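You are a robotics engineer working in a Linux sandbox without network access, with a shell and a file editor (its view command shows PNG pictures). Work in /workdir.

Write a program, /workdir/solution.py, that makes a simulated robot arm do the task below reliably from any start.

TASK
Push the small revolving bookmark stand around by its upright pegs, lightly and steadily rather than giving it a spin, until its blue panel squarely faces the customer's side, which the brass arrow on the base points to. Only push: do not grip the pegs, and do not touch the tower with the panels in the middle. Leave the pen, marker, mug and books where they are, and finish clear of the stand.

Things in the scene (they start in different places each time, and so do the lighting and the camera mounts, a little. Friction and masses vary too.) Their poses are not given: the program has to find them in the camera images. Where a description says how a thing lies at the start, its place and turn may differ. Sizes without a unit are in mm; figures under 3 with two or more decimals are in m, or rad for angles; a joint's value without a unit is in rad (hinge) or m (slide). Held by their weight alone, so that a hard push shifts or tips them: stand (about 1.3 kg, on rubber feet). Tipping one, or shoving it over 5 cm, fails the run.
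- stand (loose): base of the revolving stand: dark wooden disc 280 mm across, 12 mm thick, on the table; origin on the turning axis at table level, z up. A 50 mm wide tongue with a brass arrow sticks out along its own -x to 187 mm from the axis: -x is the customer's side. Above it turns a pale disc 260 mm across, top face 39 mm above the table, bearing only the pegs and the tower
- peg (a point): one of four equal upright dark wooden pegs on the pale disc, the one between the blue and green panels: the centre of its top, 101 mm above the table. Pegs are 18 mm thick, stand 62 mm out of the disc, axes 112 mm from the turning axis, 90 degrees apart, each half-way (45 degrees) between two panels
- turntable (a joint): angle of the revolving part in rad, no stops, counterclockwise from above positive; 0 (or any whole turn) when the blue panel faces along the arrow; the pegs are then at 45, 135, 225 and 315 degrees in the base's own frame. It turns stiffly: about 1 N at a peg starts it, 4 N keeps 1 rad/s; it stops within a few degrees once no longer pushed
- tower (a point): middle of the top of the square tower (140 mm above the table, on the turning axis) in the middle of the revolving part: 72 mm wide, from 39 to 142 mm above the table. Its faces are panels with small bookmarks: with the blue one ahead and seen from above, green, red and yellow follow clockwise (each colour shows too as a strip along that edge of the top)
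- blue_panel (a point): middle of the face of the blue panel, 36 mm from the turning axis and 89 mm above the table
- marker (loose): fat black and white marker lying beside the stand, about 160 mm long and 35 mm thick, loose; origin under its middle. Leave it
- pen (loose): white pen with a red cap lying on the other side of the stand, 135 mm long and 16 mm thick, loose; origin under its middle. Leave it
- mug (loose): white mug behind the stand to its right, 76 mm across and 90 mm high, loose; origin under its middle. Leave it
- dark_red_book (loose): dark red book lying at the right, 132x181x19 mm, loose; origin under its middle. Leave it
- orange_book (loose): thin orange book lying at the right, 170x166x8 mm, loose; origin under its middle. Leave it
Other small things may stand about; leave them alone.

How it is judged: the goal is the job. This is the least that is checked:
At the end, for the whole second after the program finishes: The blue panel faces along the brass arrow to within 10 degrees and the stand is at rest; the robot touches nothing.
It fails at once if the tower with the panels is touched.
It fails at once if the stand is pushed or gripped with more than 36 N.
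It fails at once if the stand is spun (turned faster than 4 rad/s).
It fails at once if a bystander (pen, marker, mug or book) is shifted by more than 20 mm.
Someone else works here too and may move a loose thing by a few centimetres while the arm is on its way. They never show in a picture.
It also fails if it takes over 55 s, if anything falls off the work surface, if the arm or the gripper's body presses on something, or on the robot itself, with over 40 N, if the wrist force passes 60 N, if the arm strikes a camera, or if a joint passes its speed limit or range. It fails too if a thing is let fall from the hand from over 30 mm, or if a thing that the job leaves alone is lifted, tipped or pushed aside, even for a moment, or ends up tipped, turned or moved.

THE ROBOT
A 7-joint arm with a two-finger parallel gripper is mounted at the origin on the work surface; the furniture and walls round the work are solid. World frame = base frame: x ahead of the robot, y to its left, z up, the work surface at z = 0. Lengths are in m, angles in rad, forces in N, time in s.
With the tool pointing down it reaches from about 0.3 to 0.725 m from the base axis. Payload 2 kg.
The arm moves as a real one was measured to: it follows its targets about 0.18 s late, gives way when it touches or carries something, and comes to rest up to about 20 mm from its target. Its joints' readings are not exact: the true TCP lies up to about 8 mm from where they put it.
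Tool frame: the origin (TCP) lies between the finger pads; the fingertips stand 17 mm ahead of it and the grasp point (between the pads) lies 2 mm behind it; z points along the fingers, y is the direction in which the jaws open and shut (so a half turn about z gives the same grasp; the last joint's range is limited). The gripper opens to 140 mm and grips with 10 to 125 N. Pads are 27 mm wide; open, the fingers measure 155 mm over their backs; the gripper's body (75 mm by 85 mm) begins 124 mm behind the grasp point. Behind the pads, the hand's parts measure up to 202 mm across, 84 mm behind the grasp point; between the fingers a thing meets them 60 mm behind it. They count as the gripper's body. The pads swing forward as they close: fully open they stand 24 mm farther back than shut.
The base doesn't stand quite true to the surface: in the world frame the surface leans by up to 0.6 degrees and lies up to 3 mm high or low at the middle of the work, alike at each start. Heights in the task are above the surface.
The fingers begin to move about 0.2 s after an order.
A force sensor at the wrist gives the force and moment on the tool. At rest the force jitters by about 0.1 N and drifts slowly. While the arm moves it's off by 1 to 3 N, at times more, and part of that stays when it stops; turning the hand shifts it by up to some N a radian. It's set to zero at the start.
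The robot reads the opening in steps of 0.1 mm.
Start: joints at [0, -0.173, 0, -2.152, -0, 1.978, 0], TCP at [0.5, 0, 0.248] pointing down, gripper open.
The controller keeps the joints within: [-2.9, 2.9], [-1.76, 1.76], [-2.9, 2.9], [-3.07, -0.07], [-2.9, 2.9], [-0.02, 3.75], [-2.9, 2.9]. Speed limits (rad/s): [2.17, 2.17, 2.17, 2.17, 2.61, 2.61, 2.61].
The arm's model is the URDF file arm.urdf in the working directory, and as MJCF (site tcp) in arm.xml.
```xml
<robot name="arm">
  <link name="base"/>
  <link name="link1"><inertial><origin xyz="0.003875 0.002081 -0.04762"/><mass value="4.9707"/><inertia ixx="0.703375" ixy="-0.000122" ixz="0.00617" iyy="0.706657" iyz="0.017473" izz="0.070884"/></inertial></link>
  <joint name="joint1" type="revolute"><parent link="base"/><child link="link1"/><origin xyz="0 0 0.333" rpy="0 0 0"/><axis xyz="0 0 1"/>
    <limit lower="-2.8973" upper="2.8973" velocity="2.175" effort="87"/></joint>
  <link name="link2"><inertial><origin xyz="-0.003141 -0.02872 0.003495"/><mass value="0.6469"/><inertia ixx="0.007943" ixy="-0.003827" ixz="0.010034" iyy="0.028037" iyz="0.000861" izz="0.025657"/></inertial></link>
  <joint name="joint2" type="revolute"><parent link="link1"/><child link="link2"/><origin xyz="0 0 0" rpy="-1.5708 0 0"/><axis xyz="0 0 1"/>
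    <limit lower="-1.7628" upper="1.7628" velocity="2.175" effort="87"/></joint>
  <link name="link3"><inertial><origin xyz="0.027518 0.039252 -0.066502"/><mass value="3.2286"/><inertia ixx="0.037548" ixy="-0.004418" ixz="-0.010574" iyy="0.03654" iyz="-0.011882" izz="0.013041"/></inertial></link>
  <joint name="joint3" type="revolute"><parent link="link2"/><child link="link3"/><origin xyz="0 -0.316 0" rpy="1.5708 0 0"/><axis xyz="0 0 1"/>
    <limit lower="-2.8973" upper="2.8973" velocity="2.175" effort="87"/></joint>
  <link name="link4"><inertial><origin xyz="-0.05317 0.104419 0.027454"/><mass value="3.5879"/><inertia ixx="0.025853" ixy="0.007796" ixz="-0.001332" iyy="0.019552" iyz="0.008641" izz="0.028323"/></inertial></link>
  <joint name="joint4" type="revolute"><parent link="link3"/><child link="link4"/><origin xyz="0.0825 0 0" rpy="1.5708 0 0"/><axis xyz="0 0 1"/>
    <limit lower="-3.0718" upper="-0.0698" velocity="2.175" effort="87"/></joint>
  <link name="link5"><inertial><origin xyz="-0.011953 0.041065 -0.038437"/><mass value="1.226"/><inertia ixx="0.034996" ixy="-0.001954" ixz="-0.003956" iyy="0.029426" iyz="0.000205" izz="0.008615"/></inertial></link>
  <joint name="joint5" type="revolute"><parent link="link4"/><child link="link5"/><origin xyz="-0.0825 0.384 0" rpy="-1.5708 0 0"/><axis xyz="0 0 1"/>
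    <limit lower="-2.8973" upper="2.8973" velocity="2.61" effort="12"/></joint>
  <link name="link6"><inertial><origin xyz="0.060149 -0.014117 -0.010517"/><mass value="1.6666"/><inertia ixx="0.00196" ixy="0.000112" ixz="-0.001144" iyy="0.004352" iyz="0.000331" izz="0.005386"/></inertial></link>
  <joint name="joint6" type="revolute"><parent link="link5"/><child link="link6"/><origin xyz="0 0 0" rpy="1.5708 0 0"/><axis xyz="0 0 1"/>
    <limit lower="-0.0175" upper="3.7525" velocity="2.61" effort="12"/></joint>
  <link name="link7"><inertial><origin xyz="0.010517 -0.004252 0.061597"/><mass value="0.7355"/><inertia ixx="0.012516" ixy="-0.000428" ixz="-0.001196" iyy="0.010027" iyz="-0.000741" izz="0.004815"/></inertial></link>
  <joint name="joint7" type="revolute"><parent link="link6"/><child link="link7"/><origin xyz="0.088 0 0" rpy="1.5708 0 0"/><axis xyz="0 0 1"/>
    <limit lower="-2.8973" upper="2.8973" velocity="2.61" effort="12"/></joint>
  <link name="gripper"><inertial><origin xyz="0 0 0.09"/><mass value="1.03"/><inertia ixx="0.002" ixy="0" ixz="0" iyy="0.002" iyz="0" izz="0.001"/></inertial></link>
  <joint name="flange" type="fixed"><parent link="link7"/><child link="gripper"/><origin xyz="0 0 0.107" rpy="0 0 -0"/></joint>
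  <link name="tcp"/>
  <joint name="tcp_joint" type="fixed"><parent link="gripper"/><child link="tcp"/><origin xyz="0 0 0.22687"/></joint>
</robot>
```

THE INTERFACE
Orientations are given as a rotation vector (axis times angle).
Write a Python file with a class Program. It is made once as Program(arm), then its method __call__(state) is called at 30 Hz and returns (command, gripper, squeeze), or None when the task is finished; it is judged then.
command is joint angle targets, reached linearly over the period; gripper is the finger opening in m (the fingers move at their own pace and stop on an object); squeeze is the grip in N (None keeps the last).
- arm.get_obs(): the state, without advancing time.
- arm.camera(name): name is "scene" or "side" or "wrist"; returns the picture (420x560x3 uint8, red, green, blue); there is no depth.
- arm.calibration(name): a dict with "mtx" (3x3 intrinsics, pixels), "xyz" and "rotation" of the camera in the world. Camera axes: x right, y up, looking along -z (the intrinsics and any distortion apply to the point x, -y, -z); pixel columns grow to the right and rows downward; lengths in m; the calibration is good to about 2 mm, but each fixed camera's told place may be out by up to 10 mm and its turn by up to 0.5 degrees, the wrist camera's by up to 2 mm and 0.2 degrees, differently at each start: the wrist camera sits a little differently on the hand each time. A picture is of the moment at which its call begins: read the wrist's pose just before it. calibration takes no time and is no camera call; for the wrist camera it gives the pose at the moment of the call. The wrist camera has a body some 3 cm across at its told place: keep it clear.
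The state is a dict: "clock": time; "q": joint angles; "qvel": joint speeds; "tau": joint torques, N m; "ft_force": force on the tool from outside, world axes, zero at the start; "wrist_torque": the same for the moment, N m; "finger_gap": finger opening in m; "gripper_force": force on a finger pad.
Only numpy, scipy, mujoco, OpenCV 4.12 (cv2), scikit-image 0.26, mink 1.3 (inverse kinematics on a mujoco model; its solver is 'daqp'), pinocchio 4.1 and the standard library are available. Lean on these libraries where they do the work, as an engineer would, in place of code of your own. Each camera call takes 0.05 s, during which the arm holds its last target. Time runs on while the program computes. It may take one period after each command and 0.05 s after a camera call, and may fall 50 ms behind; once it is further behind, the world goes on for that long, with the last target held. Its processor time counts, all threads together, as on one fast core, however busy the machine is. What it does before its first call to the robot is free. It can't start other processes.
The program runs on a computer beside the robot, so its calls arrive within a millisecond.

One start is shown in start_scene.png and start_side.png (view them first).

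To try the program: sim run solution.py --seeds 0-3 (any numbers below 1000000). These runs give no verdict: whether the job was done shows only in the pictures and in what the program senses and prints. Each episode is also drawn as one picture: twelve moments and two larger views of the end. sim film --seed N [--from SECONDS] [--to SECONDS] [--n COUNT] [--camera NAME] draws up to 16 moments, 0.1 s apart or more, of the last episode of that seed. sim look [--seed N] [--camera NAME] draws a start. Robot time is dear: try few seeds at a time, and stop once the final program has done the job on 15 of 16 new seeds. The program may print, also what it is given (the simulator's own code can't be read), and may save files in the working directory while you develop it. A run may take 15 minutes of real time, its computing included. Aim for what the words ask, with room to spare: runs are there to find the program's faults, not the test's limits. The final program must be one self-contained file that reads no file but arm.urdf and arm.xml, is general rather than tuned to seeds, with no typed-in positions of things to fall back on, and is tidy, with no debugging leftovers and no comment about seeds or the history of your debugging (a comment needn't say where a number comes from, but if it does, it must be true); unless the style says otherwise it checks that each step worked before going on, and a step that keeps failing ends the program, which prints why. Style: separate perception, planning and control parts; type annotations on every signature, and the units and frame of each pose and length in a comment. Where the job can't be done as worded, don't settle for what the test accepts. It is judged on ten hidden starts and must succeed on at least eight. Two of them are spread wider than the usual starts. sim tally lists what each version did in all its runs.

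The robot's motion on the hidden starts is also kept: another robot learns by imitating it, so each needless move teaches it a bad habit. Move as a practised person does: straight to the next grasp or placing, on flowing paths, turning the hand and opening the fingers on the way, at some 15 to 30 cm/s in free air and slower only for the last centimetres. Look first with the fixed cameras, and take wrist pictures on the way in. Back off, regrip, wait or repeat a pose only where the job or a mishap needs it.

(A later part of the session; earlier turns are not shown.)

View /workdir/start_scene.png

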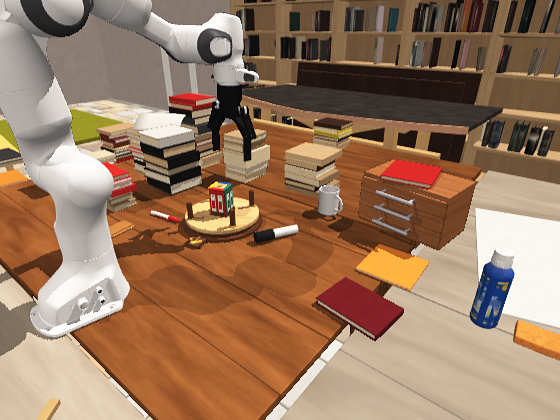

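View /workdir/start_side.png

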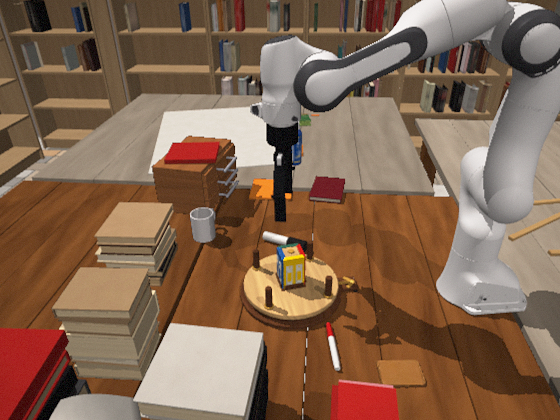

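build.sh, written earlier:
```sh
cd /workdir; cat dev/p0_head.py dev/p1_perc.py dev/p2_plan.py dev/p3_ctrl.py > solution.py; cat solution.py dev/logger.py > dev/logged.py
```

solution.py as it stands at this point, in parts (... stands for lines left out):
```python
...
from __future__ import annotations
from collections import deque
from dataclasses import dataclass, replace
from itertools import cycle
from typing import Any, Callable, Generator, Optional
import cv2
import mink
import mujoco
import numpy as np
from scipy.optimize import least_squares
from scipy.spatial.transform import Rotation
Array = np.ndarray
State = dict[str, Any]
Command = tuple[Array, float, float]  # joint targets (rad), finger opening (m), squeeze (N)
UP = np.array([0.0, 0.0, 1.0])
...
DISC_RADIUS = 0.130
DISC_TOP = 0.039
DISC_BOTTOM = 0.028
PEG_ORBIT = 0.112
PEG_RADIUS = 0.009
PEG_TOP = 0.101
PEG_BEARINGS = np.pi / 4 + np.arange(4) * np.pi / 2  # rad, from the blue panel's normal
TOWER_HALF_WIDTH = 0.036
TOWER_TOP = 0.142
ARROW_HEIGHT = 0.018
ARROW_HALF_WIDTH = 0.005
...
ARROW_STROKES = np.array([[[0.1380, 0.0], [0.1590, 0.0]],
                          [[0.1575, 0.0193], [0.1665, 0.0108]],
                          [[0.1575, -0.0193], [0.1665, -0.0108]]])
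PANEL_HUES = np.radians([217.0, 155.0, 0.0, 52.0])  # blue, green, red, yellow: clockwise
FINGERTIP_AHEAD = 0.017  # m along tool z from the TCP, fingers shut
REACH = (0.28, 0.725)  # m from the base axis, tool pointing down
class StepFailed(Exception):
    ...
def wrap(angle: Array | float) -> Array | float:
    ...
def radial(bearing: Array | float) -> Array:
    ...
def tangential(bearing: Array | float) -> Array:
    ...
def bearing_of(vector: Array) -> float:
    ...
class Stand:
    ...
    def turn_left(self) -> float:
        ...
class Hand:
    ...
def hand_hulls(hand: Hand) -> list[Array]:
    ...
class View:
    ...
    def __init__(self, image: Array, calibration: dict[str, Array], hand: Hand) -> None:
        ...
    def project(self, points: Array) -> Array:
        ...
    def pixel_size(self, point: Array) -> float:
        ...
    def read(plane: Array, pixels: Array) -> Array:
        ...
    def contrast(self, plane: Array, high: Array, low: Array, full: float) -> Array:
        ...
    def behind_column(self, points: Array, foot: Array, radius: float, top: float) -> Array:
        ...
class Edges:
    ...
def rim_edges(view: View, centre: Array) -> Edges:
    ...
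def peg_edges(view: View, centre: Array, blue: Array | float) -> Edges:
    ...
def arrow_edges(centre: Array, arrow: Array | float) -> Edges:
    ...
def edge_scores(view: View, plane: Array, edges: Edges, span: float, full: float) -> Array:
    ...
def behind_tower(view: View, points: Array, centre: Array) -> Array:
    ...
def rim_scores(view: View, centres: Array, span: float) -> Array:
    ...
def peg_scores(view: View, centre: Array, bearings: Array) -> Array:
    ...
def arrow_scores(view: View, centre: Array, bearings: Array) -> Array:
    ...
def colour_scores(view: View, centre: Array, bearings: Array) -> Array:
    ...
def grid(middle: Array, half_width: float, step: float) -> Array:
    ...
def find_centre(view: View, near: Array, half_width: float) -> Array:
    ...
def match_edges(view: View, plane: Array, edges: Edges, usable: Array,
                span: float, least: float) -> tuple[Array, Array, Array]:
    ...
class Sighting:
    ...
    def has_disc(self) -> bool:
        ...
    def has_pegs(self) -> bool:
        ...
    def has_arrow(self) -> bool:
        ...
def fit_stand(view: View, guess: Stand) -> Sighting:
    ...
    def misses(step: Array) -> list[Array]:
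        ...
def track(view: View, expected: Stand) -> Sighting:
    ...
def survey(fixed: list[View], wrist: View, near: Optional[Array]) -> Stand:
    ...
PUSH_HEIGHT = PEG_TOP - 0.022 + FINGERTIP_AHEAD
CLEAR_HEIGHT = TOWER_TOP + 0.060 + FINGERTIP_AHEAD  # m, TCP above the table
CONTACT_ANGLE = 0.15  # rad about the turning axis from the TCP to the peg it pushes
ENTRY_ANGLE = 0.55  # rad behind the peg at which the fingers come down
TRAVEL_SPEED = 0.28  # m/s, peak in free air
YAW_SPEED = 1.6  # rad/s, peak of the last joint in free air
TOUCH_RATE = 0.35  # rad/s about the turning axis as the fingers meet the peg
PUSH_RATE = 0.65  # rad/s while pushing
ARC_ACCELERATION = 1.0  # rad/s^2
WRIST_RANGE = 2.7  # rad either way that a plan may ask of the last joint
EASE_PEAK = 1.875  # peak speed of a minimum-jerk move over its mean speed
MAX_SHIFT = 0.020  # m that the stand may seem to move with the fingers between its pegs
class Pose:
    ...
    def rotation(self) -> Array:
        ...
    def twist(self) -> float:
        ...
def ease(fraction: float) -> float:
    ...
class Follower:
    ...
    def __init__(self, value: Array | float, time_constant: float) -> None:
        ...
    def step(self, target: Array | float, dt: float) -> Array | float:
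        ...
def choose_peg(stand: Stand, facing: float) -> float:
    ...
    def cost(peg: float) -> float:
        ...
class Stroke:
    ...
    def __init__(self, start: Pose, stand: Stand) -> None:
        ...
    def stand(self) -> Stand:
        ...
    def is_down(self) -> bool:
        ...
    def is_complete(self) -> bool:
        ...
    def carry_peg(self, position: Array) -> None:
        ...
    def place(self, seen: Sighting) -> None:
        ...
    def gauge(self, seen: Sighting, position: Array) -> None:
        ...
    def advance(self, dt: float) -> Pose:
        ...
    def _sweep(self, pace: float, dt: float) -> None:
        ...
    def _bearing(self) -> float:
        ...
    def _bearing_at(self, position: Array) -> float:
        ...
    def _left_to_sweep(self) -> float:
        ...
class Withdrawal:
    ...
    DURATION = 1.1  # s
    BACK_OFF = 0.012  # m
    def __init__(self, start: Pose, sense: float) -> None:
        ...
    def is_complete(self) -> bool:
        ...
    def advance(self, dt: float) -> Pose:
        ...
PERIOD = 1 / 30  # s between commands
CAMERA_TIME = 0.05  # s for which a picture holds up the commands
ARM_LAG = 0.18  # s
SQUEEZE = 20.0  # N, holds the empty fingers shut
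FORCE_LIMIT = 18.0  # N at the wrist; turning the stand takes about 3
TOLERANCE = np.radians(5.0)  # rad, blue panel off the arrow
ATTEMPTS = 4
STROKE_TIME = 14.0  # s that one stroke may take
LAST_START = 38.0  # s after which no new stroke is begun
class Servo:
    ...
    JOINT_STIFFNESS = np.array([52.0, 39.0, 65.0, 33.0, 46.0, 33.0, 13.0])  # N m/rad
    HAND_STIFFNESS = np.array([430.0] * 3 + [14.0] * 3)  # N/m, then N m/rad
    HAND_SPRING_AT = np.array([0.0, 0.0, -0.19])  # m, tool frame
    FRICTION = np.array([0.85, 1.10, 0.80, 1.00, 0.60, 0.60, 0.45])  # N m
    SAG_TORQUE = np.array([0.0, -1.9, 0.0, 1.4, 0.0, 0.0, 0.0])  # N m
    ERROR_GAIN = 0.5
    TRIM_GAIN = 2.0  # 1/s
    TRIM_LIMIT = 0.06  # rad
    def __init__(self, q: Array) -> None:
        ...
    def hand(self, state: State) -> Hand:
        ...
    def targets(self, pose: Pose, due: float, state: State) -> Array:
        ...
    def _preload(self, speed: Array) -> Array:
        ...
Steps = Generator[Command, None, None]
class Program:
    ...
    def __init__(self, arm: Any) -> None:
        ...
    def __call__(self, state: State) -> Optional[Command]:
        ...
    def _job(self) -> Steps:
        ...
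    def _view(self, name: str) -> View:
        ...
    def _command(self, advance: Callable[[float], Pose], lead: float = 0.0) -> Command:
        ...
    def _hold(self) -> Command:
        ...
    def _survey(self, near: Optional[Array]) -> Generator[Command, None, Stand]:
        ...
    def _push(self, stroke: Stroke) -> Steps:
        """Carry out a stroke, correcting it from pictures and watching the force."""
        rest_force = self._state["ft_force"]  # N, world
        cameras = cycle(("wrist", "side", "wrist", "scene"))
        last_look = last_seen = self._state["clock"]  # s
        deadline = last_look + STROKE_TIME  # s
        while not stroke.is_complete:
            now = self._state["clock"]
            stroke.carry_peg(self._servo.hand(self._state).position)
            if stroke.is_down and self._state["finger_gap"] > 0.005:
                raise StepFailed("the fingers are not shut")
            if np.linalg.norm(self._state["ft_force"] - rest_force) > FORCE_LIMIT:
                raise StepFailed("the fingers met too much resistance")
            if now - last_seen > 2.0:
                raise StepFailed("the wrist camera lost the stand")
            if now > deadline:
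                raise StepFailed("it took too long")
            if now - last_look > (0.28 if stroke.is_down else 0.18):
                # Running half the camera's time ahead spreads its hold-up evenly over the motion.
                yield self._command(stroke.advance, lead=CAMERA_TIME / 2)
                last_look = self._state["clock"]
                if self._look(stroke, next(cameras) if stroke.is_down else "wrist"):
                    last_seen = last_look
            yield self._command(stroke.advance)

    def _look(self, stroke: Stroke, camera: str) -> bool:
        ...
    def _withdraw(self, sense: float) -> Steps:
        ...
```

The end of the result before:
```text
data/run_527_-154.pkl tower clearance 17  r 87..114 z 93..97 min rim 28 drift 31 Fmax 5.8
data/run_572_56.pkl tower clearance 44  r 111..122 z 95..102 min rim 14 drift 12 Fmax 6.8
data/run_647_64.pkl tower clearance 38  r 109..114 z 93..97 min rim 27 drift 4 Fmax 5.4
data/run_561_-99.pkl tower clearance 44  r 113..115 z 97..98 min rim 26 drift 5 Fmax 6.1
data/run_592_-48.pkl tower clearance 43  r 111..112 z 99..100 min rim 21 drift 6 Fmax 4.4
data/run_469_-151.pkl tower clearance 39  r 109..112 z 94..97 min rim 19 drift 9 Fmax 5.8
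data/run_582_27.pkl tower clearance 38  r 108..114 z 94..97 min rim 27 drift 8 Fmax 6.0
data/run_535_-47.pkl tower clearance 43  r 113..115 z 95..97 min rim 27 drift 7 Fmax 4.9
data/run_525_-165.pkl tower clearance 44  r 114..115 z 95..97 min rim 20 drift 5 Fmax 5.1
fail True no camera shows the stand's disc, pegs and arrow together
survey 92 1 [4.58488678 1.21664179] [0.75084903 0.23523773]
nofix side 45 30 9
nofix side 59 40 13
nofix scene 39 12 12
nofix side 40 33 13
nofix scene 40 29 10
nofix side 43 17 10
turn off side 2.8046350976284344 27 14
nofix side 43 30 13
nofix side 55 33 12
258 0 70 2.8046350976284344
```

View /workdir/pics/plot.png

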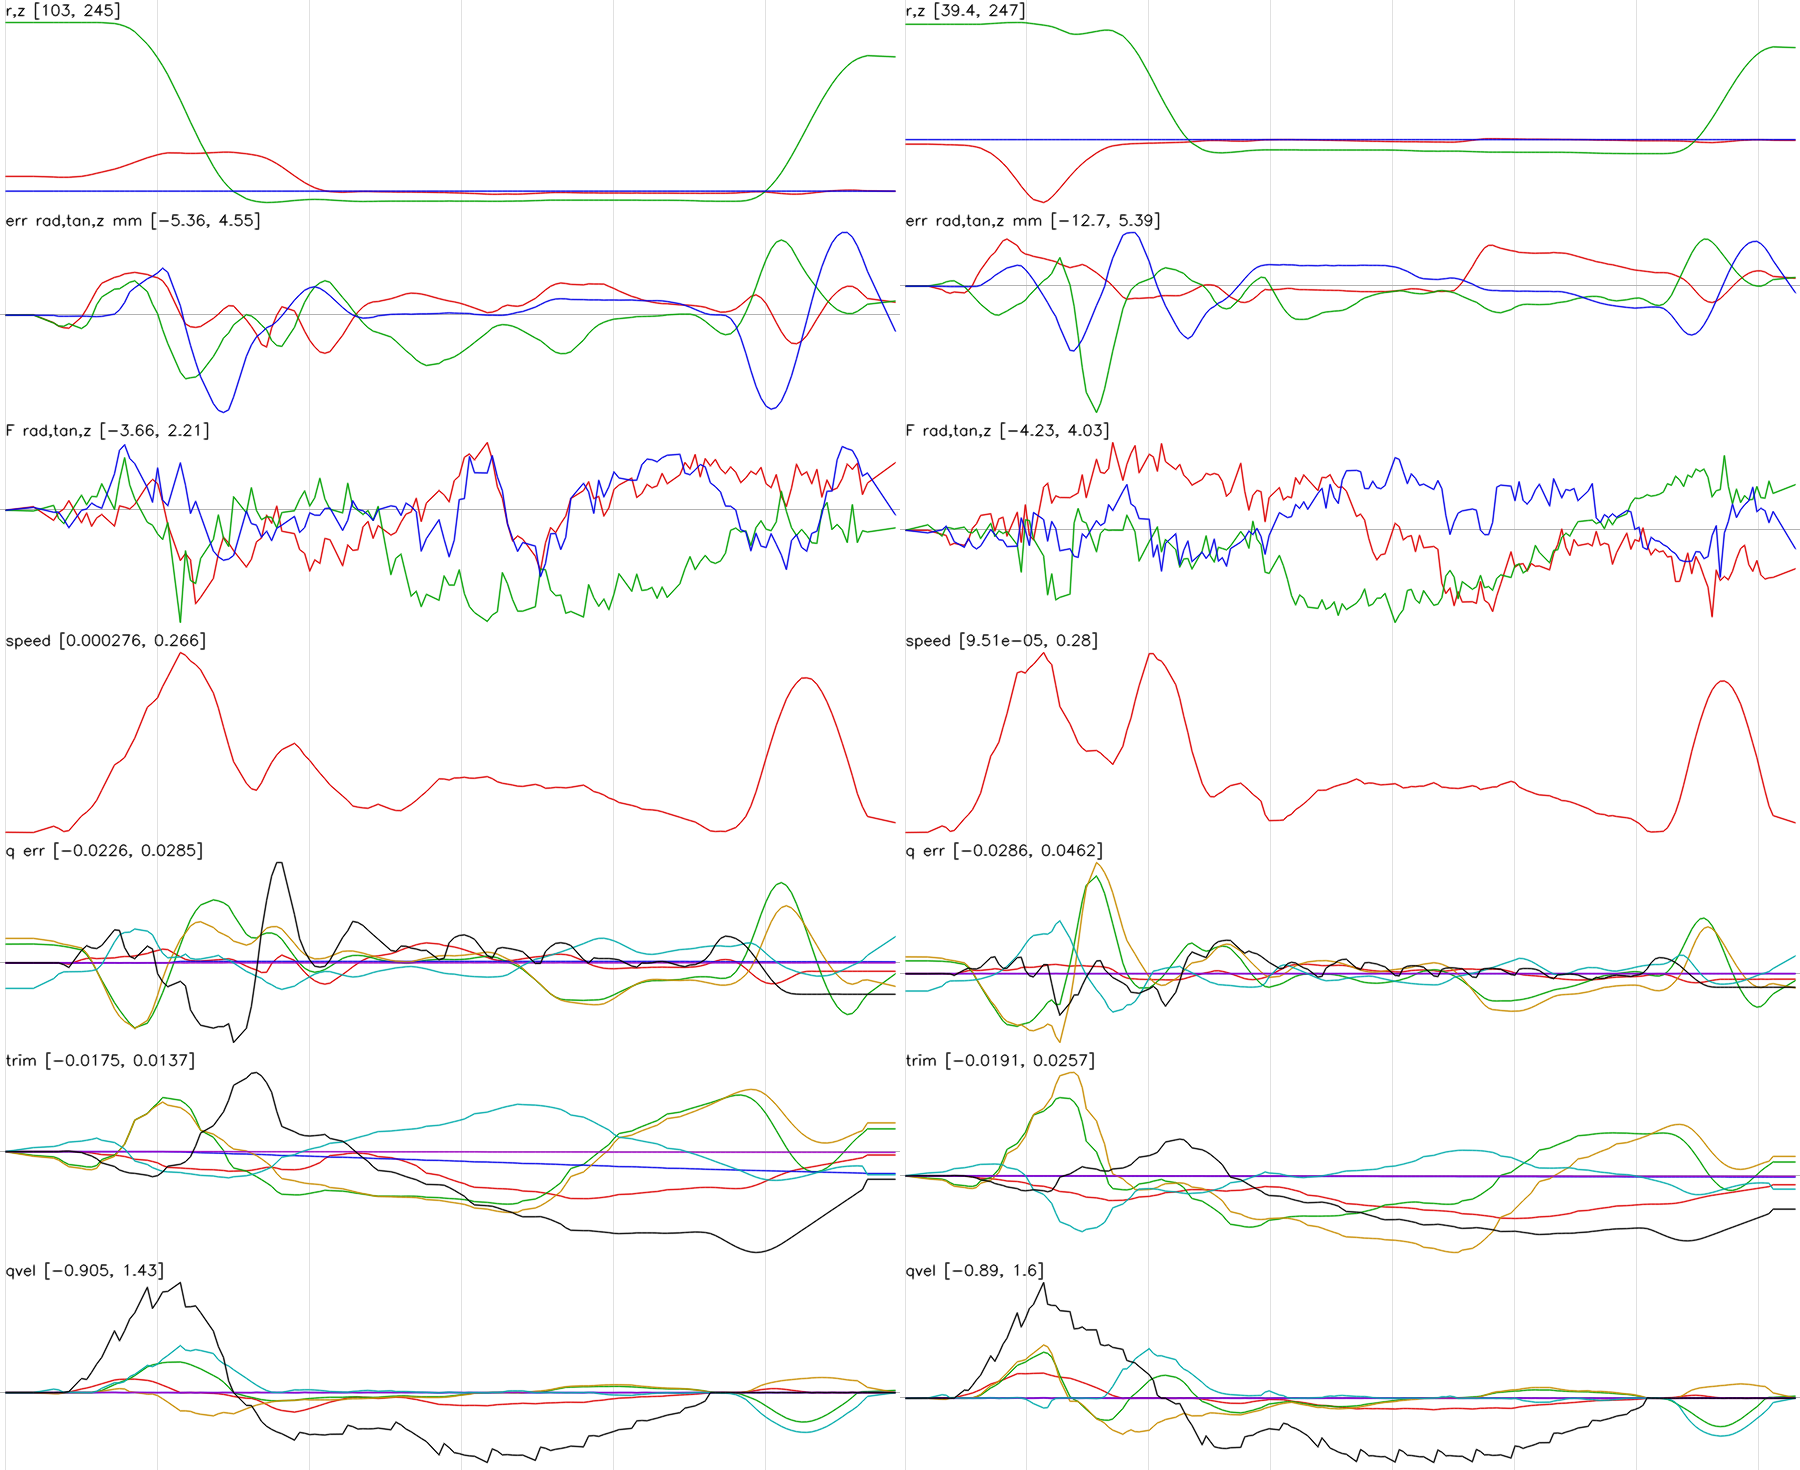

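```bash
cd /workdir; python dev/an.py data/run_572_56.pkl
```

View /workdir/pics/z.png

```text
data/run_572_56.pkl
0.42 wrist [572.2  56.1   1.1] blue 60.5 arrow 188.0 (59, 33, 30) r 91.6 z 244 turn 127.4 lead -21.5 cpu 35
0.63 wrist [573.   57.2   1.1] blue 60.7 arrow 188.1 (39, 27, 30) r 88.2 z 243 turn 127.4 lead -11.7 cpu 32
0.85 wrist [574.7  57.8   4.2] blue 60.6 arrow 187.7 (34, 16, 26) r 94.1 z 230 turn 127.1 lead 15.1 cpu 40
1.07 wrist [576.   59.    3.8] blue 60.6 arrow 187.5 (31, 12, 30) r 112.9 z 191 turn 126.9 lead 30.3 cpu 36
1.28 wrist [595.   54.5   4.6] blue 71.0 arrow 197.8 (17, 9, 30) r 136.1 z 139 turn 126.8 lead 39.9 cpu 56
1.50 wrist [593.3  57.9  10.2] blue 72.0 arrow 198.4 (14, 6, 30) r 129.7 z 96 turn 126.4 lead 37.5 cpu 56
1.72 wrist [594.3  54.9   4.7] blue 70.8 arrow 198.0 (24, 6, 29) r 122.1 z 96 turn 127.2 lead 30.2 cpu 28
1.93 wrist [593.7  54.1   3.2] blue 70.8 arrow 198.0 (30, 9, 30) r 112.9 z 102 turn 127.2 lead 25.0 cpu 36
2.25 wrist [593.4  54.1   3.1] blue 71.0 arrow 198.2 (30, 10, 30) r 113.0 z 97 turn 127.2 lead 21.2 cpu 32
2.57  side [587.2  76.7  -8.3] blue 67.8 arrow 198.8 (45, 23, 21) r 115.5 z 108 turn 131.0 lead -5.0 cpu 63
2.88 wrist [592.   53.8   4.7] blue 73.7 arrow 198.7 (26, 6, 30) r 110.8 z 95 turn 125.0 lead 8.8 cpu 66
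3.20 scene [582.2  56.5   7. ] blue 81.7 arrow 195.5 (55, 28, 26) r 104.6 z 92 turn 113.8 lead 2.2 cpu 28
3.52 wrist [590.8  52.4   3.6] blue 96.0 arrow 199.1 (27, 6, 30) r 110.5 z 96 turn 103.1 lead 8.8 cpu 42
3.83  side [590.1  68.8 -13.3] blue 105.5 arrow 197.6 (38, 41, 24) r 124.8 z 113 turn 92.0 lead 1.8 cpu 40
4.15 wrist [590.4  50.6   1.9] blue 119.3 arrow 199.1 (30, 6, 30) r 110.5 z 97 turn 79.9 lead 8.8 cpu 46
4.47 scene [585.8  60.6   4. ] blue 128.8 arrow 195.7 (51, 26, 28) r 120.3 z 95 turn 66.9 lead 3.3 cpu 56
4.78 wrist [590.3  48.9   0.2] blue 143.0 arrow 199.1 (31, 6, 28) r 110.6 z 99 turn 56.1 lead 8.7 cpu 72
5.10  side [590.   69.1 -12.5] blue 152.2 arrow 197.4 (37, 30, 22) r 131.3 z 111 turn 45.2 lead 7.7 cpu 36
5.42 wrist [590.6  47.4   0.2] blue 166.7 arrow 199.2 (30, 6, 0) r 110.7 z 98 turn 32.5 lead 8.7 cpu 56
5.73 scene [582.2  56.7   7.1] blue 176.2 arrow 195.7 (54, 24, 26) r 124.0 z 91 turn 19.5 lead 5.6 cpu 50
6.05 wrist [591.5  46.4  -0.2] blue 188.5 arrow 198.4 (30, 6, 0) r 111.4 z 98 turn 10.0 lead 8.7 cpu 38
6.37  side [592.2  59.8 -17.4] blue 192.8 arrow 195.6 (48, 45, 23) r 120.7 z 115 turn 2.8 lead 11.7 cpu 36
```

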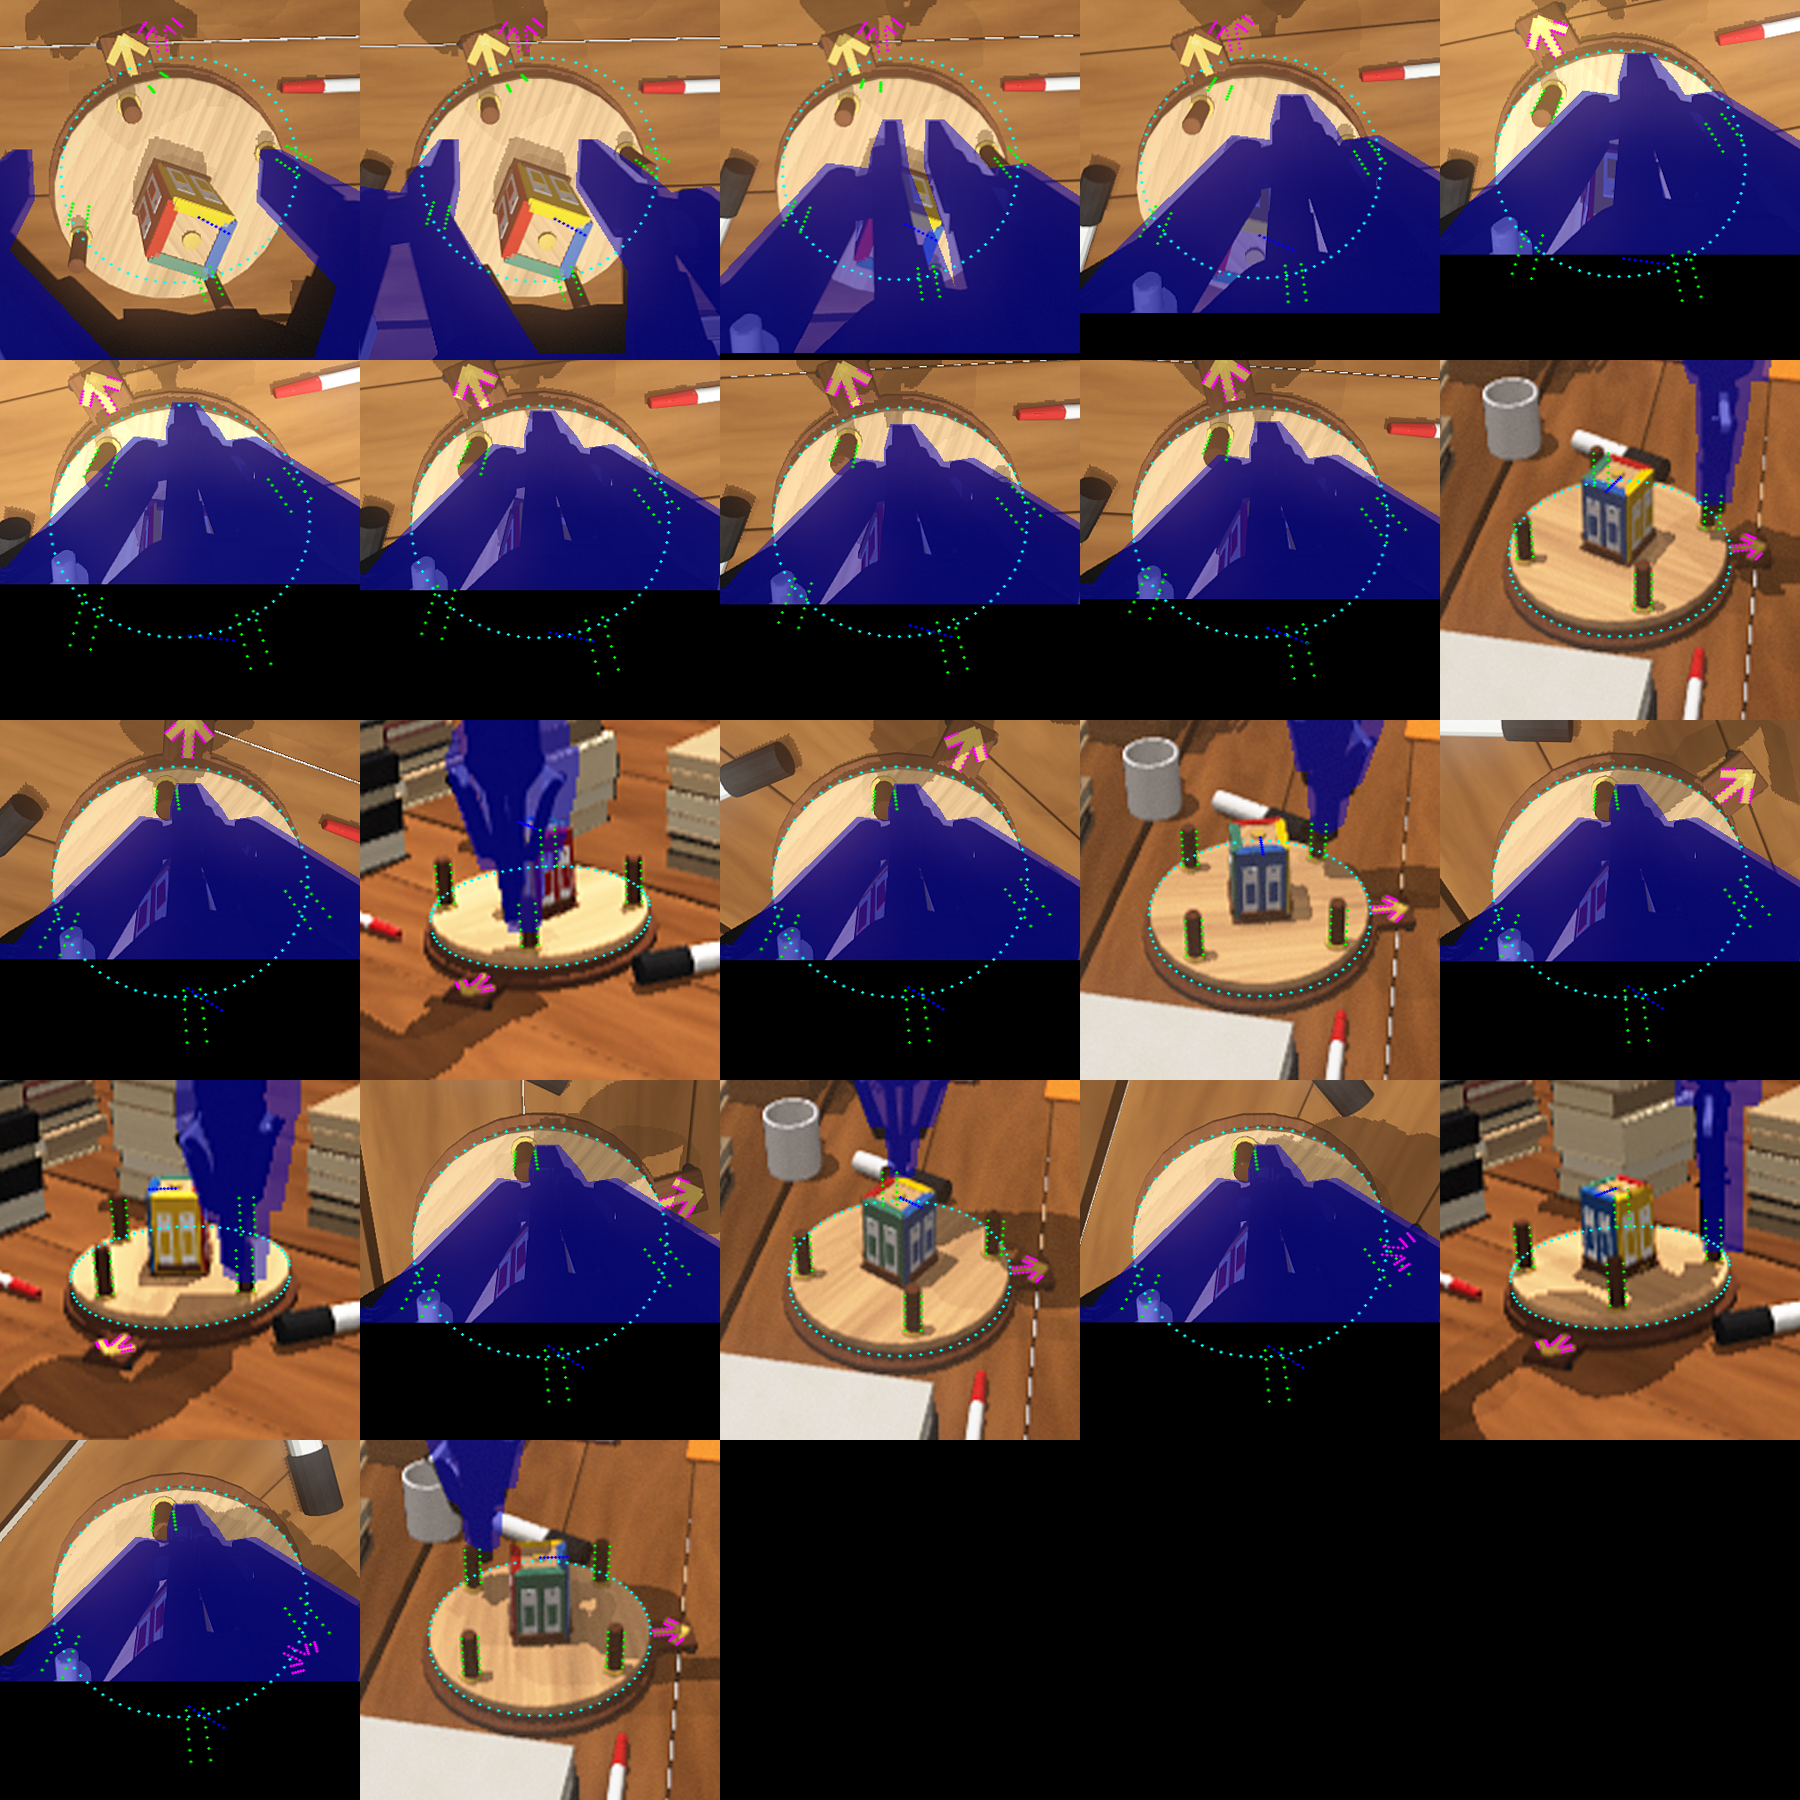

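```bash
cd /workdir; python - <<'E'
exec(open('dev/ed.py').read())
sub('dev/p3_ctrl.py',("now - last_seen > 2.0","now - last_seen > 1.5"))
E
sh dev/build.sh; cat solution.py | sed -n 1,345p; awk 'length>105{print FILENAME": "FNR": "length}' solution.py
```

```bash
cd /workdir; sleep 1; cat dev/p3_ctrl.py
```

```text
"""Turn the revolving bookmark stand until its blue panel faces along the brass arrow.

The shut fingers come down behind one peg and push it round in a single arc, while the
cameras keep track of the stand. Lengths are in m, angles in rad, times in s and forces
in N. Poses are in the world (robot base) frame unless a comment says otherwise;
bearings are counterclockwise from world +x, seen from above.
"""
from __future__ import annotations

from collections import deque
from dataclasses import dataclass, replace
from itertools import cycle
from typing import Any, Callable, Generator, Optional

import cv2
import mink
import mujoco
import numpy as np
from scipy.optimize import least_squares
from scipy.spatial.transform import Rotation

Array = np.ndarray
State = dict[str, Any]
Command = tuple[Array, float, float]  # joint targets (rad), finger opening (m), squeeze (N)

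UP = np.array([0.0, 0.0, 1.0])

# The stand: radii (m) from its turning axis, heights (m) above the table.
DISC_RADIUS = 0.130
DISC_TOP = 0.039
DISC_BOTTOM = 0.028
PEG_ORBIT = 0.112
PEG_RADIUS = 0.009
PEG_TOP = 0.101
PEG_BEARINGS = np.pi / 4 + np.arange(4) * np.pi / 2  # rad, from the blue panel's normal
TOWER_HALF_WIDTH = 0.036
TOWER_TOP = 0.142
ARROW_HEIGHT = 0.018
ARROW_HALF_WIDTH = 0.005
# Centre lines of the arrow's shaft and two barbs: (along, across) the arrow from the axis, m.
ARROW_STROKES = np.array([[[0.1380, 0.0], [0.1590, 0.0]],
                          [[0.1575, 0.0193], [0.1665, 0.0108]],
                          [[0.1575, -0.0193], [0.1665, -0.0108]]])
PANEL_HUES = np.radians([217.0, 155.0, 0.0, 52.0])  # blue, green, red, yellow: clockwise

FINGERTIP_AHEAD = 0.017  # m along tool z from the TCP, fingers shut
REACH = (0.28, 0.725)  # m from the base axis, tool pointing down


class StepFailed(Exception):
    """A step did not work; the message says why."""


def wrap(angle: Array | float) -> Array | float:
    """The same angle within [-pi, pi), rad."""
    return (angle + np.pi) % (2 * np.pi) - np.pi


def radial(bearing: Array | float) -> Array:
    """Horizontal unit vectors (..., 3) along the given bearings (rad)."""
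    return np.stack([np.cos(bearing), np.sin(bearing), np.zeros_like(bearing)], axis=-1)


def tangential(bearing: Array | float) -> Array:
    """Horizontal unit vectors (..., 3) a quarter turn counterclockwise of the bearings (rad)."""
    return radial(bearing + np.pi / 2)


def bearing_of(vector: Array) -> float:
    """Bearing (rad) of a world vector."""
    return float(np.arctan2(vector[1], vector[0]))


@dataclass(frozen=True)
class Stand:
    """Where the stand is and how it is turned."""

    centre: Array  # m, world: the turning axis at table level
    blue: float  # rad, world bearing of the blue panel's normal
    arrow: float  # rad, world bearing of the brass arrow

    @property
    def turn_left(self) -> float:
        """The shortest turn that finishes the job, rad, counterclockwise positive."""
        return float(wrap(self.arrow - self.blue))


@dataclass(frozen=True)
class Hand:
    """The hand as the joint readings give it."""

    position: Array  # m, world: the TCP
    rotation: Array  # 3x3, tool frame to world
    gap: float  # m between the pads


# ======================================================================================
# Perception
# ======================================================================================

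def hand_hulls(hand: Hand) -> list[Array]:
    """Corner points (m, world) of convex shapes that together cover the hand."""
    inner = hand.gap / 2
    tip = FINGERTIP_AHEAD - 0.024 * (hand.gap / 0.14) ** 2
    # Each outline: half thickness along tool x, then corners (y, z), all m in the tool frame.
    outlines = [(0.0135, [(inner, tip), (inner + 0.008, tip), (inner + 0.014, tip - 0.058),
                          (inner + 0.015, tip - 0.090), (inner, tip - 0.090)]),
                (0.0140, [(inner, tip - 0.085), (inner + 0.032, tip - 0.074),
                          (0.054 + inner / 3, -0.135), (0.060, -0.170), (0.0, -0.170)]),
                (0.0375, [(0.0, -0.170), (0.043, -0.170), (0.043, -0.200), (0.0, -0.200)])]
    return [hand.position + np.array([(x, side * y, z) for x in (-half, half) for y, z in corners])
            @ hand.rotation.T for half, corners in outlines for side in (-1, 1)]


class View:
    """One picture, as maps that can be sampled at world points; the hand is blanked out."""

    def __init__(self, image: Array, calibration: dict[str, Array], hand: Hand) -> None:
        self.origin = np.asarray(calibration["xyz"], float)  # m, world
        axes = Rotation.from_rotvec(calibration["rotation"]).as_matrix() * [1, -1, -1]
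        self._projection = axes @ np.asarray(calibration["mtx"], float).T
        self._focal = float(calibration["mtx"][0][0])  # pixels
        self.image = image
        hidden = np.zeros(image.shape[:2], np.uint8)
        for hull in hand_hulls(hand):
            if ((hull - self.origin) @ self._projection[:, 2]).min() > 0.005:
                outline = cv2.convexHull(np.round(self.project(hull)).astype(np.int32))
                cv2.fillConvexPoly(hidden, outline, 1)
        hidden = cv2.dilate(hidden, np.ones((5, 5), np.uint8)).astype(bool)
        red, green = (cv2.GaussianBlur(cv2.log(image[..., channel].astype(np.float32) + 6.0),
                                       (3, 3), 0.6) for channel in (0, 1))
        green[hidden] = np.nan
        self.light = green  # log brightness: the pegs are darker than what is behind them
        self.tint = green - red  # blind to shadows: pale wood and brass exceed brown wood

    def project(self, points: Array) -> Array:
        """Pixels (..., 2) of world points (..., 3), m."""
        rays = (points - self.origin) @ self._projection
        return rays[..., :2] / np.maximum(rays[..., 2:], 1e-3)

    def pixel_size(self, point: Array) -> float:
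        """Width (m) of a pixel at the distance of a world point (m)."""
        return float(np.linalg.norm(point - self.origin)) / self._focal

    @staticmethod
    def read(plane: Array, pixels: Array) -> Array:
        """Values of a map at pixels (rows, columns, 2); NaN outside the picture."""
        return cv2.remap(plane, pixels.astype(np.float32), None, cv2.INTER_LINEAR,
                         borderMode=cv2.BORDER_CONSTANT, borderValue=(np.nan,) * 3)

    def contrast(self, plane: Array, high: Array, low: Array, full: float) -> Array:
        """How clearly, from -1 to 1, a map is greater at the points high than at low (m, world)."""
        step = self.read(plane, self.project(high)) - self.read(plane, self.project(low))
        return np.clip(step / full, -1.0, 1.0)

    def behind_column(self, points: Array, foot: Array, radius: float, top: float) -> Array:
        """Which world points (m) an upright cylinder on foot (m, world) hides from the camera."""
        sight = self.origin - points
        to_axis = (foot - points)[..., :2]
        at_top = (foot[2] + top - points[..., 2]) / sight[..., 2]
        nearest = (to_axis * sight[..., :2]).sum(-1) / ((sight[..., :2] ** 2).sum(-1) + 1e-9)
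        nearest = np.clip(nearest, 0.0, np.maximum(at_top, 0.0))
        return np.linalg.norm(to_axis - nearest[..., None] * sight[..., :2], axis=-1) < radius


@dataclass(frozen=True)
class Edges:
    """Points on an outline of the stand, seen as a step in one of a view's maps."""

    points: Array  # (..., n, 3) m, world
    uphill: Array  # (..., n, 3) unit vectors across the outline, towards the map's greater side


def rim_edges(view: View, centre: Array) -> Edges:
    """Silhouette of the pale disc about a centre (m, world)."""
    outward = radial(np.linspace(0.0, 2 * np.pi, 72, endpoint=False))
    faces_camera = outward @ (view.origin - centre) > DISC_RADIUS
    height = np.where(faces_camera, DISC_BOTTOM, DISC_TOP)
    return Edges(centre + DISC_RADIUS * outward + height[:, None] * UP, -outward)


def peg_edges(view: View, centre: Array, blue: Array | float) -> Edges:
    """Both sides of the four pegs, for one or many bearings of the blue panel (rad)."""
    feet = centre + PEG_ORBIT * radial(np.add.outer(blue, PEG_BEARINGS))
    across = np.cross(UP, view.origin - feet)
    across /= np.linalg.norm(across, axis=-1, keepdims=True) + 1e-9
    heights = np.linspace(DISC_TOP + 0.008, PEG_TOP - 0.004, 6)
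    uphill = np.concatenate([across, -across] * len(heights), axis=-2)
    axes = np.concatenate([feet + height * UP for height in heights for _ in range(2)], axis=-2)
    return Edges(axes + PEG_RADIUS * uphill, uphill)


def arrow_edges(centre: Array, arrow: Array | float) -> Edges:
    """Both sides of the arrow's strokes, for one or many bearings of the arrow (rad)."""
    spots, inwards = [], []  # (along, across) the arrow, m
    for start, end in ARROW_STROKES:
        normal = np.array([start[1] - end[1], end[0] - start[0]]) / np.linalg.norm(end - start)
        for side in (-1, 1):
            spots.append(np.linspace(start, end, 5) + side * ARROW_HALF_WIDTH * normal)
            inwards.append(np.tile(-side * normal, (5, 1)))
    axes = np.stack([radial(arrow), tangential(arrow)], axis=-2)
    return Edges(centre + np.vstack(spots) @ axes + ARROW_HEIGHT * UP, np.vstack(inwards) @ axes)


def edge_scores(view: View, plane: Array, edges: Edges, span: float, full: float) -> Array:
    """Contrast from span (m) either side of each edge point; NaN where it is not in view."""
    return view.contrast(plane, edges.points + span * edges.uphill,
                         edges.points - span * edges.uphill, full)


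def behind_tower(view: View, points: Array, centre: Array) -> Array:
    """Which world points (m) the tower may hide."""
    return view.behind_column(points, centre, 1.35 * TOWER_HALF_WIDTH, TOWER_TOP)


def rim_scores(view: View, centres: Array, span: float) -> Array:
    """Share of the disc's rim that shows about each candidate centre (n, 3), m, world."""
    middle = centres.mean(axis=0)
    rim = rim_edges(view, middle)
    moved = Edges(rim.points + (centres - middle)[:, None], rim.uphill)
    scores = edge_scores(view, view.tint, moved, span, 0.12)
    return np.nan_to_num(scores).mean(axis=1)


def peg_scores(view: View, centre: Array, bearings: Array) -> Array:
    """How well the pegs show for each candidate bearing (rad) of the blue panel."""
    edges = peg_edges(view, centre, bearings)
    scores = edge_scores(view, view.light, edges, 0.8 * PEG_RADIUS, 0.6)
    return np.nan_to_num(scores * ~behind_tower(view, edges.points, centre)).mean(axis=1)


def arrow_scores(view: View, centre: Array, bearings: Array) -> Array:
    """How well the arrow shows at each candidate bearing (rad)."""
    edges = arrow_edges(centre, bearings)
    scores = np.minimum(edge_scores(view, view.tint, edges, ARROW_HALF_WIDTH, 0.15),
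                        edge_scores(view, view.light, edges, ARROW_HALF_WIDTH, 0.4))
    return np.nan_to_num(scores).mean(axis=1)


def colour_scores(view: View, centre: Array, bearings: Array) -> Array:
    """How well the tower's colours agree with each candidate bearing (rad) of the blue panel."""
    # (out from the axis, sideways, height) in m: the strip on top first, then the panel.
    spots = np.array([(0.030, side, TOWER_TOP) for side in np.linspace(-0.02, 0.02, 7)]
                     + [(TOWER_HALF_WIDTH, side, height) for side in (-0.028, 0.0, 0.028)
                        for height in (0.06, 0.08, 0.10, 0.12)])
    total = np.zeros(len(bearings))
    for index, hue in enumerate(PANEL_HUES):
        normal = bearings - index * np.pi / 2
        axes = np.stack([radial(normal), tangential(normal), np.tile(UP, (len(normal), 1))], axis=1)
        pixels = view.project(centre + spots @ axes)
        rgb = cv2.remap(view.image, pixels.astype(np.float32), None, cv2.INTER_LINEAR)
        hsv = cv2.cvtColor(rgb.astype(np.float32) / 255, cv2.COLOR_RGB2HSV)
        facing = radial(normal) @ (view.origin - centre) > 2 * TOWER_HALF_WIDTH
        shown = ((spots[:, 2] == TOWER_TOP) | facing[:, None]) & np.isfinite(view.read(view.light, pixels))
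        likeness = np.exp(-(wrap(np.radians(hsv[..., 0]) - hue) / 0.3) ** 2)
        total += (likeness * shown * (hsv[..., 1] > 0.25)).mean(axis=1)
    return total / len(PANEL_HUES)


def grid(middle: Array, half_width: float, step: float) -> Array:
    """A level square of points (n, 3) about middle, all m, world."""
    offsets = np.arange(-half_width, half_width + step / 2, step)
    return middle + np.stack(np.meshgrid(offsets, offsets, [0.0]), axis=-1).reshape(-1, 3)


def find_centre(view: View, near: Array, half_width: float) -> Array:
    """The likeliest centre of the disc within half_width (m) of near (m, world)."""
    for width, step, span in ((half_width, 0.008, 0.008), (0.008, 0.002, 0.004)):
        centres = grid(near, width, step)
        near = centres[np.argmax(rim_scores(view, centres, span))]
    return near


def match_edges(view: View, plane: Array, edges: Edges, usable: Array,
                span: float, least: float) -> tuple[Array, Array, Array]:
    """Look across each usable edge point, span (m) either way, for a step of at least least.

    Returns the indices of the points matched, the pixels of their steps and the unit
    normals of the outline there, in the picture.
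    """
    pixels = view.project(edges.points)
    sight = edges.points - view.origin
    upright = np.abs((sight * edges.uphill).sum(-1)) < 1e-6
    along = np.where(upright[:, None], np.cross(sight, edges.uphill), np.cross(UP, edges.uphill))
    along /= np.linalg.norm(along, axis=-1, keepdims=True)
    normals = (view.project(edges.points + 1e-3 * along) - pixels)[:, ::-1] * [1, -1]
    uphill = view.project(edges.points + 1e-3 * edges.uphill) - pixels
    normals *= np.sign((normals * uphill).sum(-1, keepdims=True))
    normals /= np.linalg.norm(normals, axis=-1, keepdims=True) + 1e-9
    count = int(np.ceil(2 * span / view.pixel_size(edges.points.mean(axis=0)))) + 3
    offsets = 0.5 * np.arange(-count, count + 1)  # pixels
    profile = view.read(plane, pixels[:, None] + offsets[:, None] * normals[:, None])
    steps = profile[:, 4:] - profile[:, :-4]
    usable = usable & np.isfinite(steps).all(axis=1)
    steps = np.nan_to_num(steps)
    rows, peak = np.arange(len(steps)), 1 + np.argmax(steps[:, 1:-1], axis=1)
    before, at, after = (steps[rows, peak + shift] for shift in (-1, 0, 1))
    found = np.flatnonzero(usable & (at > least) & (at >= before) & (at >= after))
    shift = offsets[peak + 2] + 0.25 * (after - before) / np.maximum(2 * at - before - after, 1e-6)
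    return found, (pixels + shift[:, None] * normals)[found], normals[found]


@dataclass(frozen=True)
class Sighting:
    """The stand as one picture shows it, with how many edge points bear out each part."""

    stand: Stand
    rim_points: int
    peg_points: int
    arrow_points: int

    @property
    def has_disc(self) -> bool:
        return self.rim_points >= 16

    @property
    def has_pegs(self) -> bool:
        return self.has_disc and self.peg_points >= 8

    @property
    def has_arrow(self) -> bool:
        return self.has_disc and self.arrow_points >= 14


def fit_stand(view: View, guess: Stand) -> Sighting:
    """Fit the stand's outlines to a picture, from a guess good to a few mm."""
    def misses(step: Array) -> list[Array]:
        """Pixels from each outline's points to their edges, after a change of the pose."""
        result = []
        for (arms, pixels, normals), turn in zip(matches, (0.0, step[3], step[4])):
            moved = pose[:3] + step[:3] + arms @ np.array([radial(turn), tangential(turn), UP])
            result.append(((view.project(moved) - pixels) * normals).sum(-1))
        return result

    first = np.array([*guess.centre, guess.blue, guess.arrow])  # m, m, m, rad, rad; world
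    doubt = np.array([0.02, 0.02, 0.004, 0.2, 0.2])  # how far the guess may be out
    pose, change = first, np.zeros(5)
    for span in (0.006, 0.003):
        pose = pose + change
        centre, matches = pose[:3], []
        for edges, plane, least in ((rim_edges(view, centre), view.tint, 0.05),
                                    (peg_edges(view, centre, pose[3]), view.light, 0.15),
                                    (arrow_edges(centre, pose[4]), view.tint, 0.05)):
            usable = ~behind_tower(view, edges.points, centre)
            found, pixels, normals = match_edges(view, plane, edges, usable, span, least)
solution.py: 254: 107
solution.py: 371: 114
solution.py: 566: 111
solution.py: 683: 108
```

```text
# ======================================================================================
# Control
# ======================================================================================

PERIOD = 1 / 30  # s between commands
CAMERA_TIME = 0.05  # s for which a picture holds up the commands
ARM_LAG = 0.18  # s
SQUEEZE = 20.0  # N, holds the empty fingers shut
FORCE_LIMIT = 18.0  # N at the wrist; turning the stand takes about 3
TOLERANCE = np.radians(5.0)  # rad, blue panel off the arrow
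ATTEMPTS = 4
STROKE_TIME = 14.0  # s that one stroke may take
LAST_START = 38.0  # s after which no new stroke is begun


class Servo:
    """Turns poses into joint targets that make up for the soft arm's friction and sag."""

    # A model of the arm, after a fit to recorded motion: springs at the joints and at the
    # hand, dry friction, and the torque it takes to stop it sagging.
    JOINT_STIFFNESS = np.array([52.0, 39.0, 65.0, 33.0, 46.0, 33.0, 13.0])  # N m/rad
    HAND_STIFFNESS = np.array([430.0] * 3 + [14.0] * 3)  # N/m, then N m/rad
    HAND_SPRING_AT = np.array([0.0, 0.0, -0.19])  # m, tool frame
    FRICTION = np.array([0.85, 1.10, 0.80, 1.00, 0.60, 0.60, 0.45])  # N m
    SAG_TORQUE = np.array([0.0, -1.9, 0.0, 1.4, 0.0, 0.0, 0.0])  # N m
    ERROR_GAIN = 0.5
    TRIM_GAIN = 2.0  # 1/s
    TRIM_LIMIT = 0.06  # rad

    def __init__(self, q: Array) -> None:
        model = mujoco.MjModel.from_xml_path("arm.xml")
        self._measured = mink.Configuration(model, q)
        self._planned = mink.Configuration(model, q)
        self._tool = mink.FrameTask("tcp", "site", position_cost=1.0, orientation_cost=0.5)
        self._elbow = mink.PostureTask(model, cost=[0, 0, 0.1, 0, 0, 0, 0])
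        self._elbow.set_target(q)
        self._limits = [mink.ConfigurationLimit(model, min_distance_from_limits=0.06)]
        self._range = model.jnt_range + [0.04, -0.04]  # rad
        self._history = deque([(-PERIOD, self._planned.q)], maxlen=20)  # s, planned joints (rad)
        self._trim = np.zeros(model.nq)  # rad

    def hand(self, state: State) -> Hand:
        """Where the joint readings put the hand."""
        self._measured.update(state["q"])
        frame = self._measured.get_transform_frame_to_world("tcp", "site")
        return Hand(frame.translation(), frame.rotation().as_matrix(), state["finger_gap"])

    def targets(self, pose: Pose, due: float, state: State) -> Array:
        """Joint targets (rad) for a pose that is planned for the time due (s)."""
        self._tool.set_target(mink.SE3.from_rotation_and_translation(
            mink.SO3.from_matrix(pose.rotation), pose.position))
        for _ in range(3):
            step = mink.solve_ik(self._planned, [self._tool, self._elbow], 1.0, "daqp",
                                 damping=1e-5, limits=self._limits)
            self._planned.integrate_inplace(step, 1.0)
        times, joints = (np.array(column) for column in zip(*self._history))
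        self._history.append((due, self._planned.q))
        dt = np.clip(due - times[-1], PERIOD / 2, 3 * PERIOD)
        error = [np.interp(state["clock"] - ARM_LAG, times, joint) for joint in joints.T] - state["q"]
        self._trim = np.clip(self._trim + self.TRIM_GAIN * dt * error, -self.TRIM_LIMIT, self.TRIM_LIMIT)
        wanted_speed = (self._planned.q - joints[-1]) / dt + 3.0 * error
        offset = self._trim + self.ERROR_GAIN * error + self._preload(wanted_speed)
        return np.clip(self._planned.q + offset, *self._range.T)

    def _preload(self, speed: Array) -> Array:
        """Offsets (rad) that stretch the springs enough to keep the joints moving at speed (rad/s)."""
        jacobian = self._planned.get_frame_jacobian("tcp", "site")
        jacobian = np.vstack([jacobian[:3] + np.cross(jacobian[3:].T, self.HAND_SPRING_AT).T, jacobian[3:]])
        stiffness = np.diag(self.JOINT_STIFFNESS) + jacobian.T @ np.diag(self.HAND_STIFFNESS) @ jacobian
        return np.linalg.solve(stiffness, self.SAG_TORQUE + self.FRICTION * np.tanh(speed / 0.03))


Steps = Generator[Command, None, None]


class Program:
    """Look, push the stand round in one stroke, withdraw, and check the result."""

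    def __init__(self, arm: Any) -> None:
        cv2.setNumThreads(1)
        self._arm = arm
        self._state: State = arm.get_obs()
        self._servo = Servo(self._state["q"])
        hand = self._servo.hand(self._state)
        self._pose = Pose(hand.position, np.pi + bearing_of(hand.rotation[:, 0]))
        self._due = self._state["clock"]  # s, the time for which self._pose is planned
        self._steps = self._job()

    def __call__(self, state: State) -> Optional[Command]:
        self._state = state
        try:
            return next(self._steps, None)
        except StepFailed as failure:
            print(f"Stopped: {failure}.")
            return None

    def _job(self) -> Steps:
        stand = yield from self._survey(None)
        for _ in range(ATTEMPTS):
            if abs(stand.turn_left) <= TOLERANCE or self._state["clock"] > LAST_START:
                break
            stroke = Stroke(self._pose, stand)
            try:
                yield from self._push(stroke)
            except StepFailed as failure:
                print(f"Stroke broken off: {failure}.")
            yield from self._withdraw(stroke.sense)
            stand = yield from self._survey(stroke.stand.centre)
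        error = np.degrees(stand.turn_left)
        if abs(stand.turn_left) > TOLERANCE:
            raise StepFailed(f"after repeated strokes the blue panel is still {error:.0f} degrees off")
        print(f"Done: the blue panel is {error:.1f} degrees off the arrow.")

    def _view(self, name: str) -> View:
        """Take a picture with the named camera."""
        hand = self._servo.hand(self._arm.get_obs())
        calibration = self._arm.calibration(name)
        return View(self._arm.camera(name), calibration, hand)

    def _command(self, advance: Callable[[float], Pose], lead: float = 0.0) -> Command:
        """The next command along a path, running lead (s) ahead of the clock."""
        self._state = self._arm.get_obs()
        due = max(self._state["clock"] + PERIOD + lead, self._due)
        self._pose = advance(min(due - self._due, 3 * PERIOD))
        self._due = due
        return self._servo.targets(self._pose, due, self._state), 0.0, SQUEEZE

    def _hold(self) -> Command:
        """The command that keeps the hand where it is planned to be."""
        return self._command(lambda dt: self._pose)

    def _survey(self, near: Optional[Array]) -> Generator[Command, None, Stand]:
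        """Measure the stand with all three cameras; near (m, world) is its last known centre."""
        for tries_left in reversed(range(ATTEMPTS)):
            fixed = [self._view("scene"), self._view("side")]
            wrist = self._view("wrist")
            yield self._hold()
            try:
                return survey(fixed, wrist, near)
            except StepFailed:
                if not tries_left:
                    raise
                near = None

    def _push(self, stroke: Stroke) -> Steps:
        """Carry out a stroke, correcting it from pictures and watching the force."""
        rest_force = self._state["ft_force"]  # N, world
        cameras = cycle(("wrist", "side", "wrist", "scene"))
        last_look = last_seen = self._state["clock"]  # s
        deadline = last_look + STROKE_TIME  # s
        while not stroke.is_complete:
            now = self._state["clock"]
            stroke.carry_peg(self._servo.hand(self._state).position)
            if stroke.is_down and self._state["finger_gap"] > 0.005:
                raise StepFailed("the fingers are not shut")
            if np.linalg.norm(self._state["ft_force"] - rest_force) > FORCE_LIMIT:
                raise StepFailed("the fingers met too much resistance")
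            if now - last_seen > 1.5:
                raise StepFailed("the wrist camera lost the stand")
            if now > deadline:
                raise StepFailed("it took too long")
            if now - last_look > (0.28 if stroke.is_down else 0.18):
                # Running half the camera's time ahead spreads its hold-up evenly over the motion.
                yield self._command(stroke.advance, lead=CAMERA_TIME / 2)
                last_look = self._state["clock"]
                if self._look(stroke, next(cameras) if stroke.is_down else "wrist"):
                    last_seen = last_look
            yield self._command(stroke.advance)

    def _look(self, stroke: Stroke, camera: str) -> bool:
        """Correct a stroke from one picture; true if that placed the stand for the hand.

        The fingers hide the peg they push from the wrist camera, so the fixed cameras
        measure how much of the turn is left.
        """
        position = self._servo.hand(self._state).position
        if camera != "wrist":
            stroke.gauge(track(self._view(camera), stroke.stand), position)
            return False
        seen = track(self._view(camera), stroke.stand)
        stroke.place(seen)
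        return seen.has_disc

    def _withdraw(self, sense: float) -> Steps:
        """Leave the peg that was pushed in the given sense, and come to rest above the stand."""
        path = Withdrawal(self._pose, sense)
        while not path.is_complete:
            yield self._command(path.advance)
```

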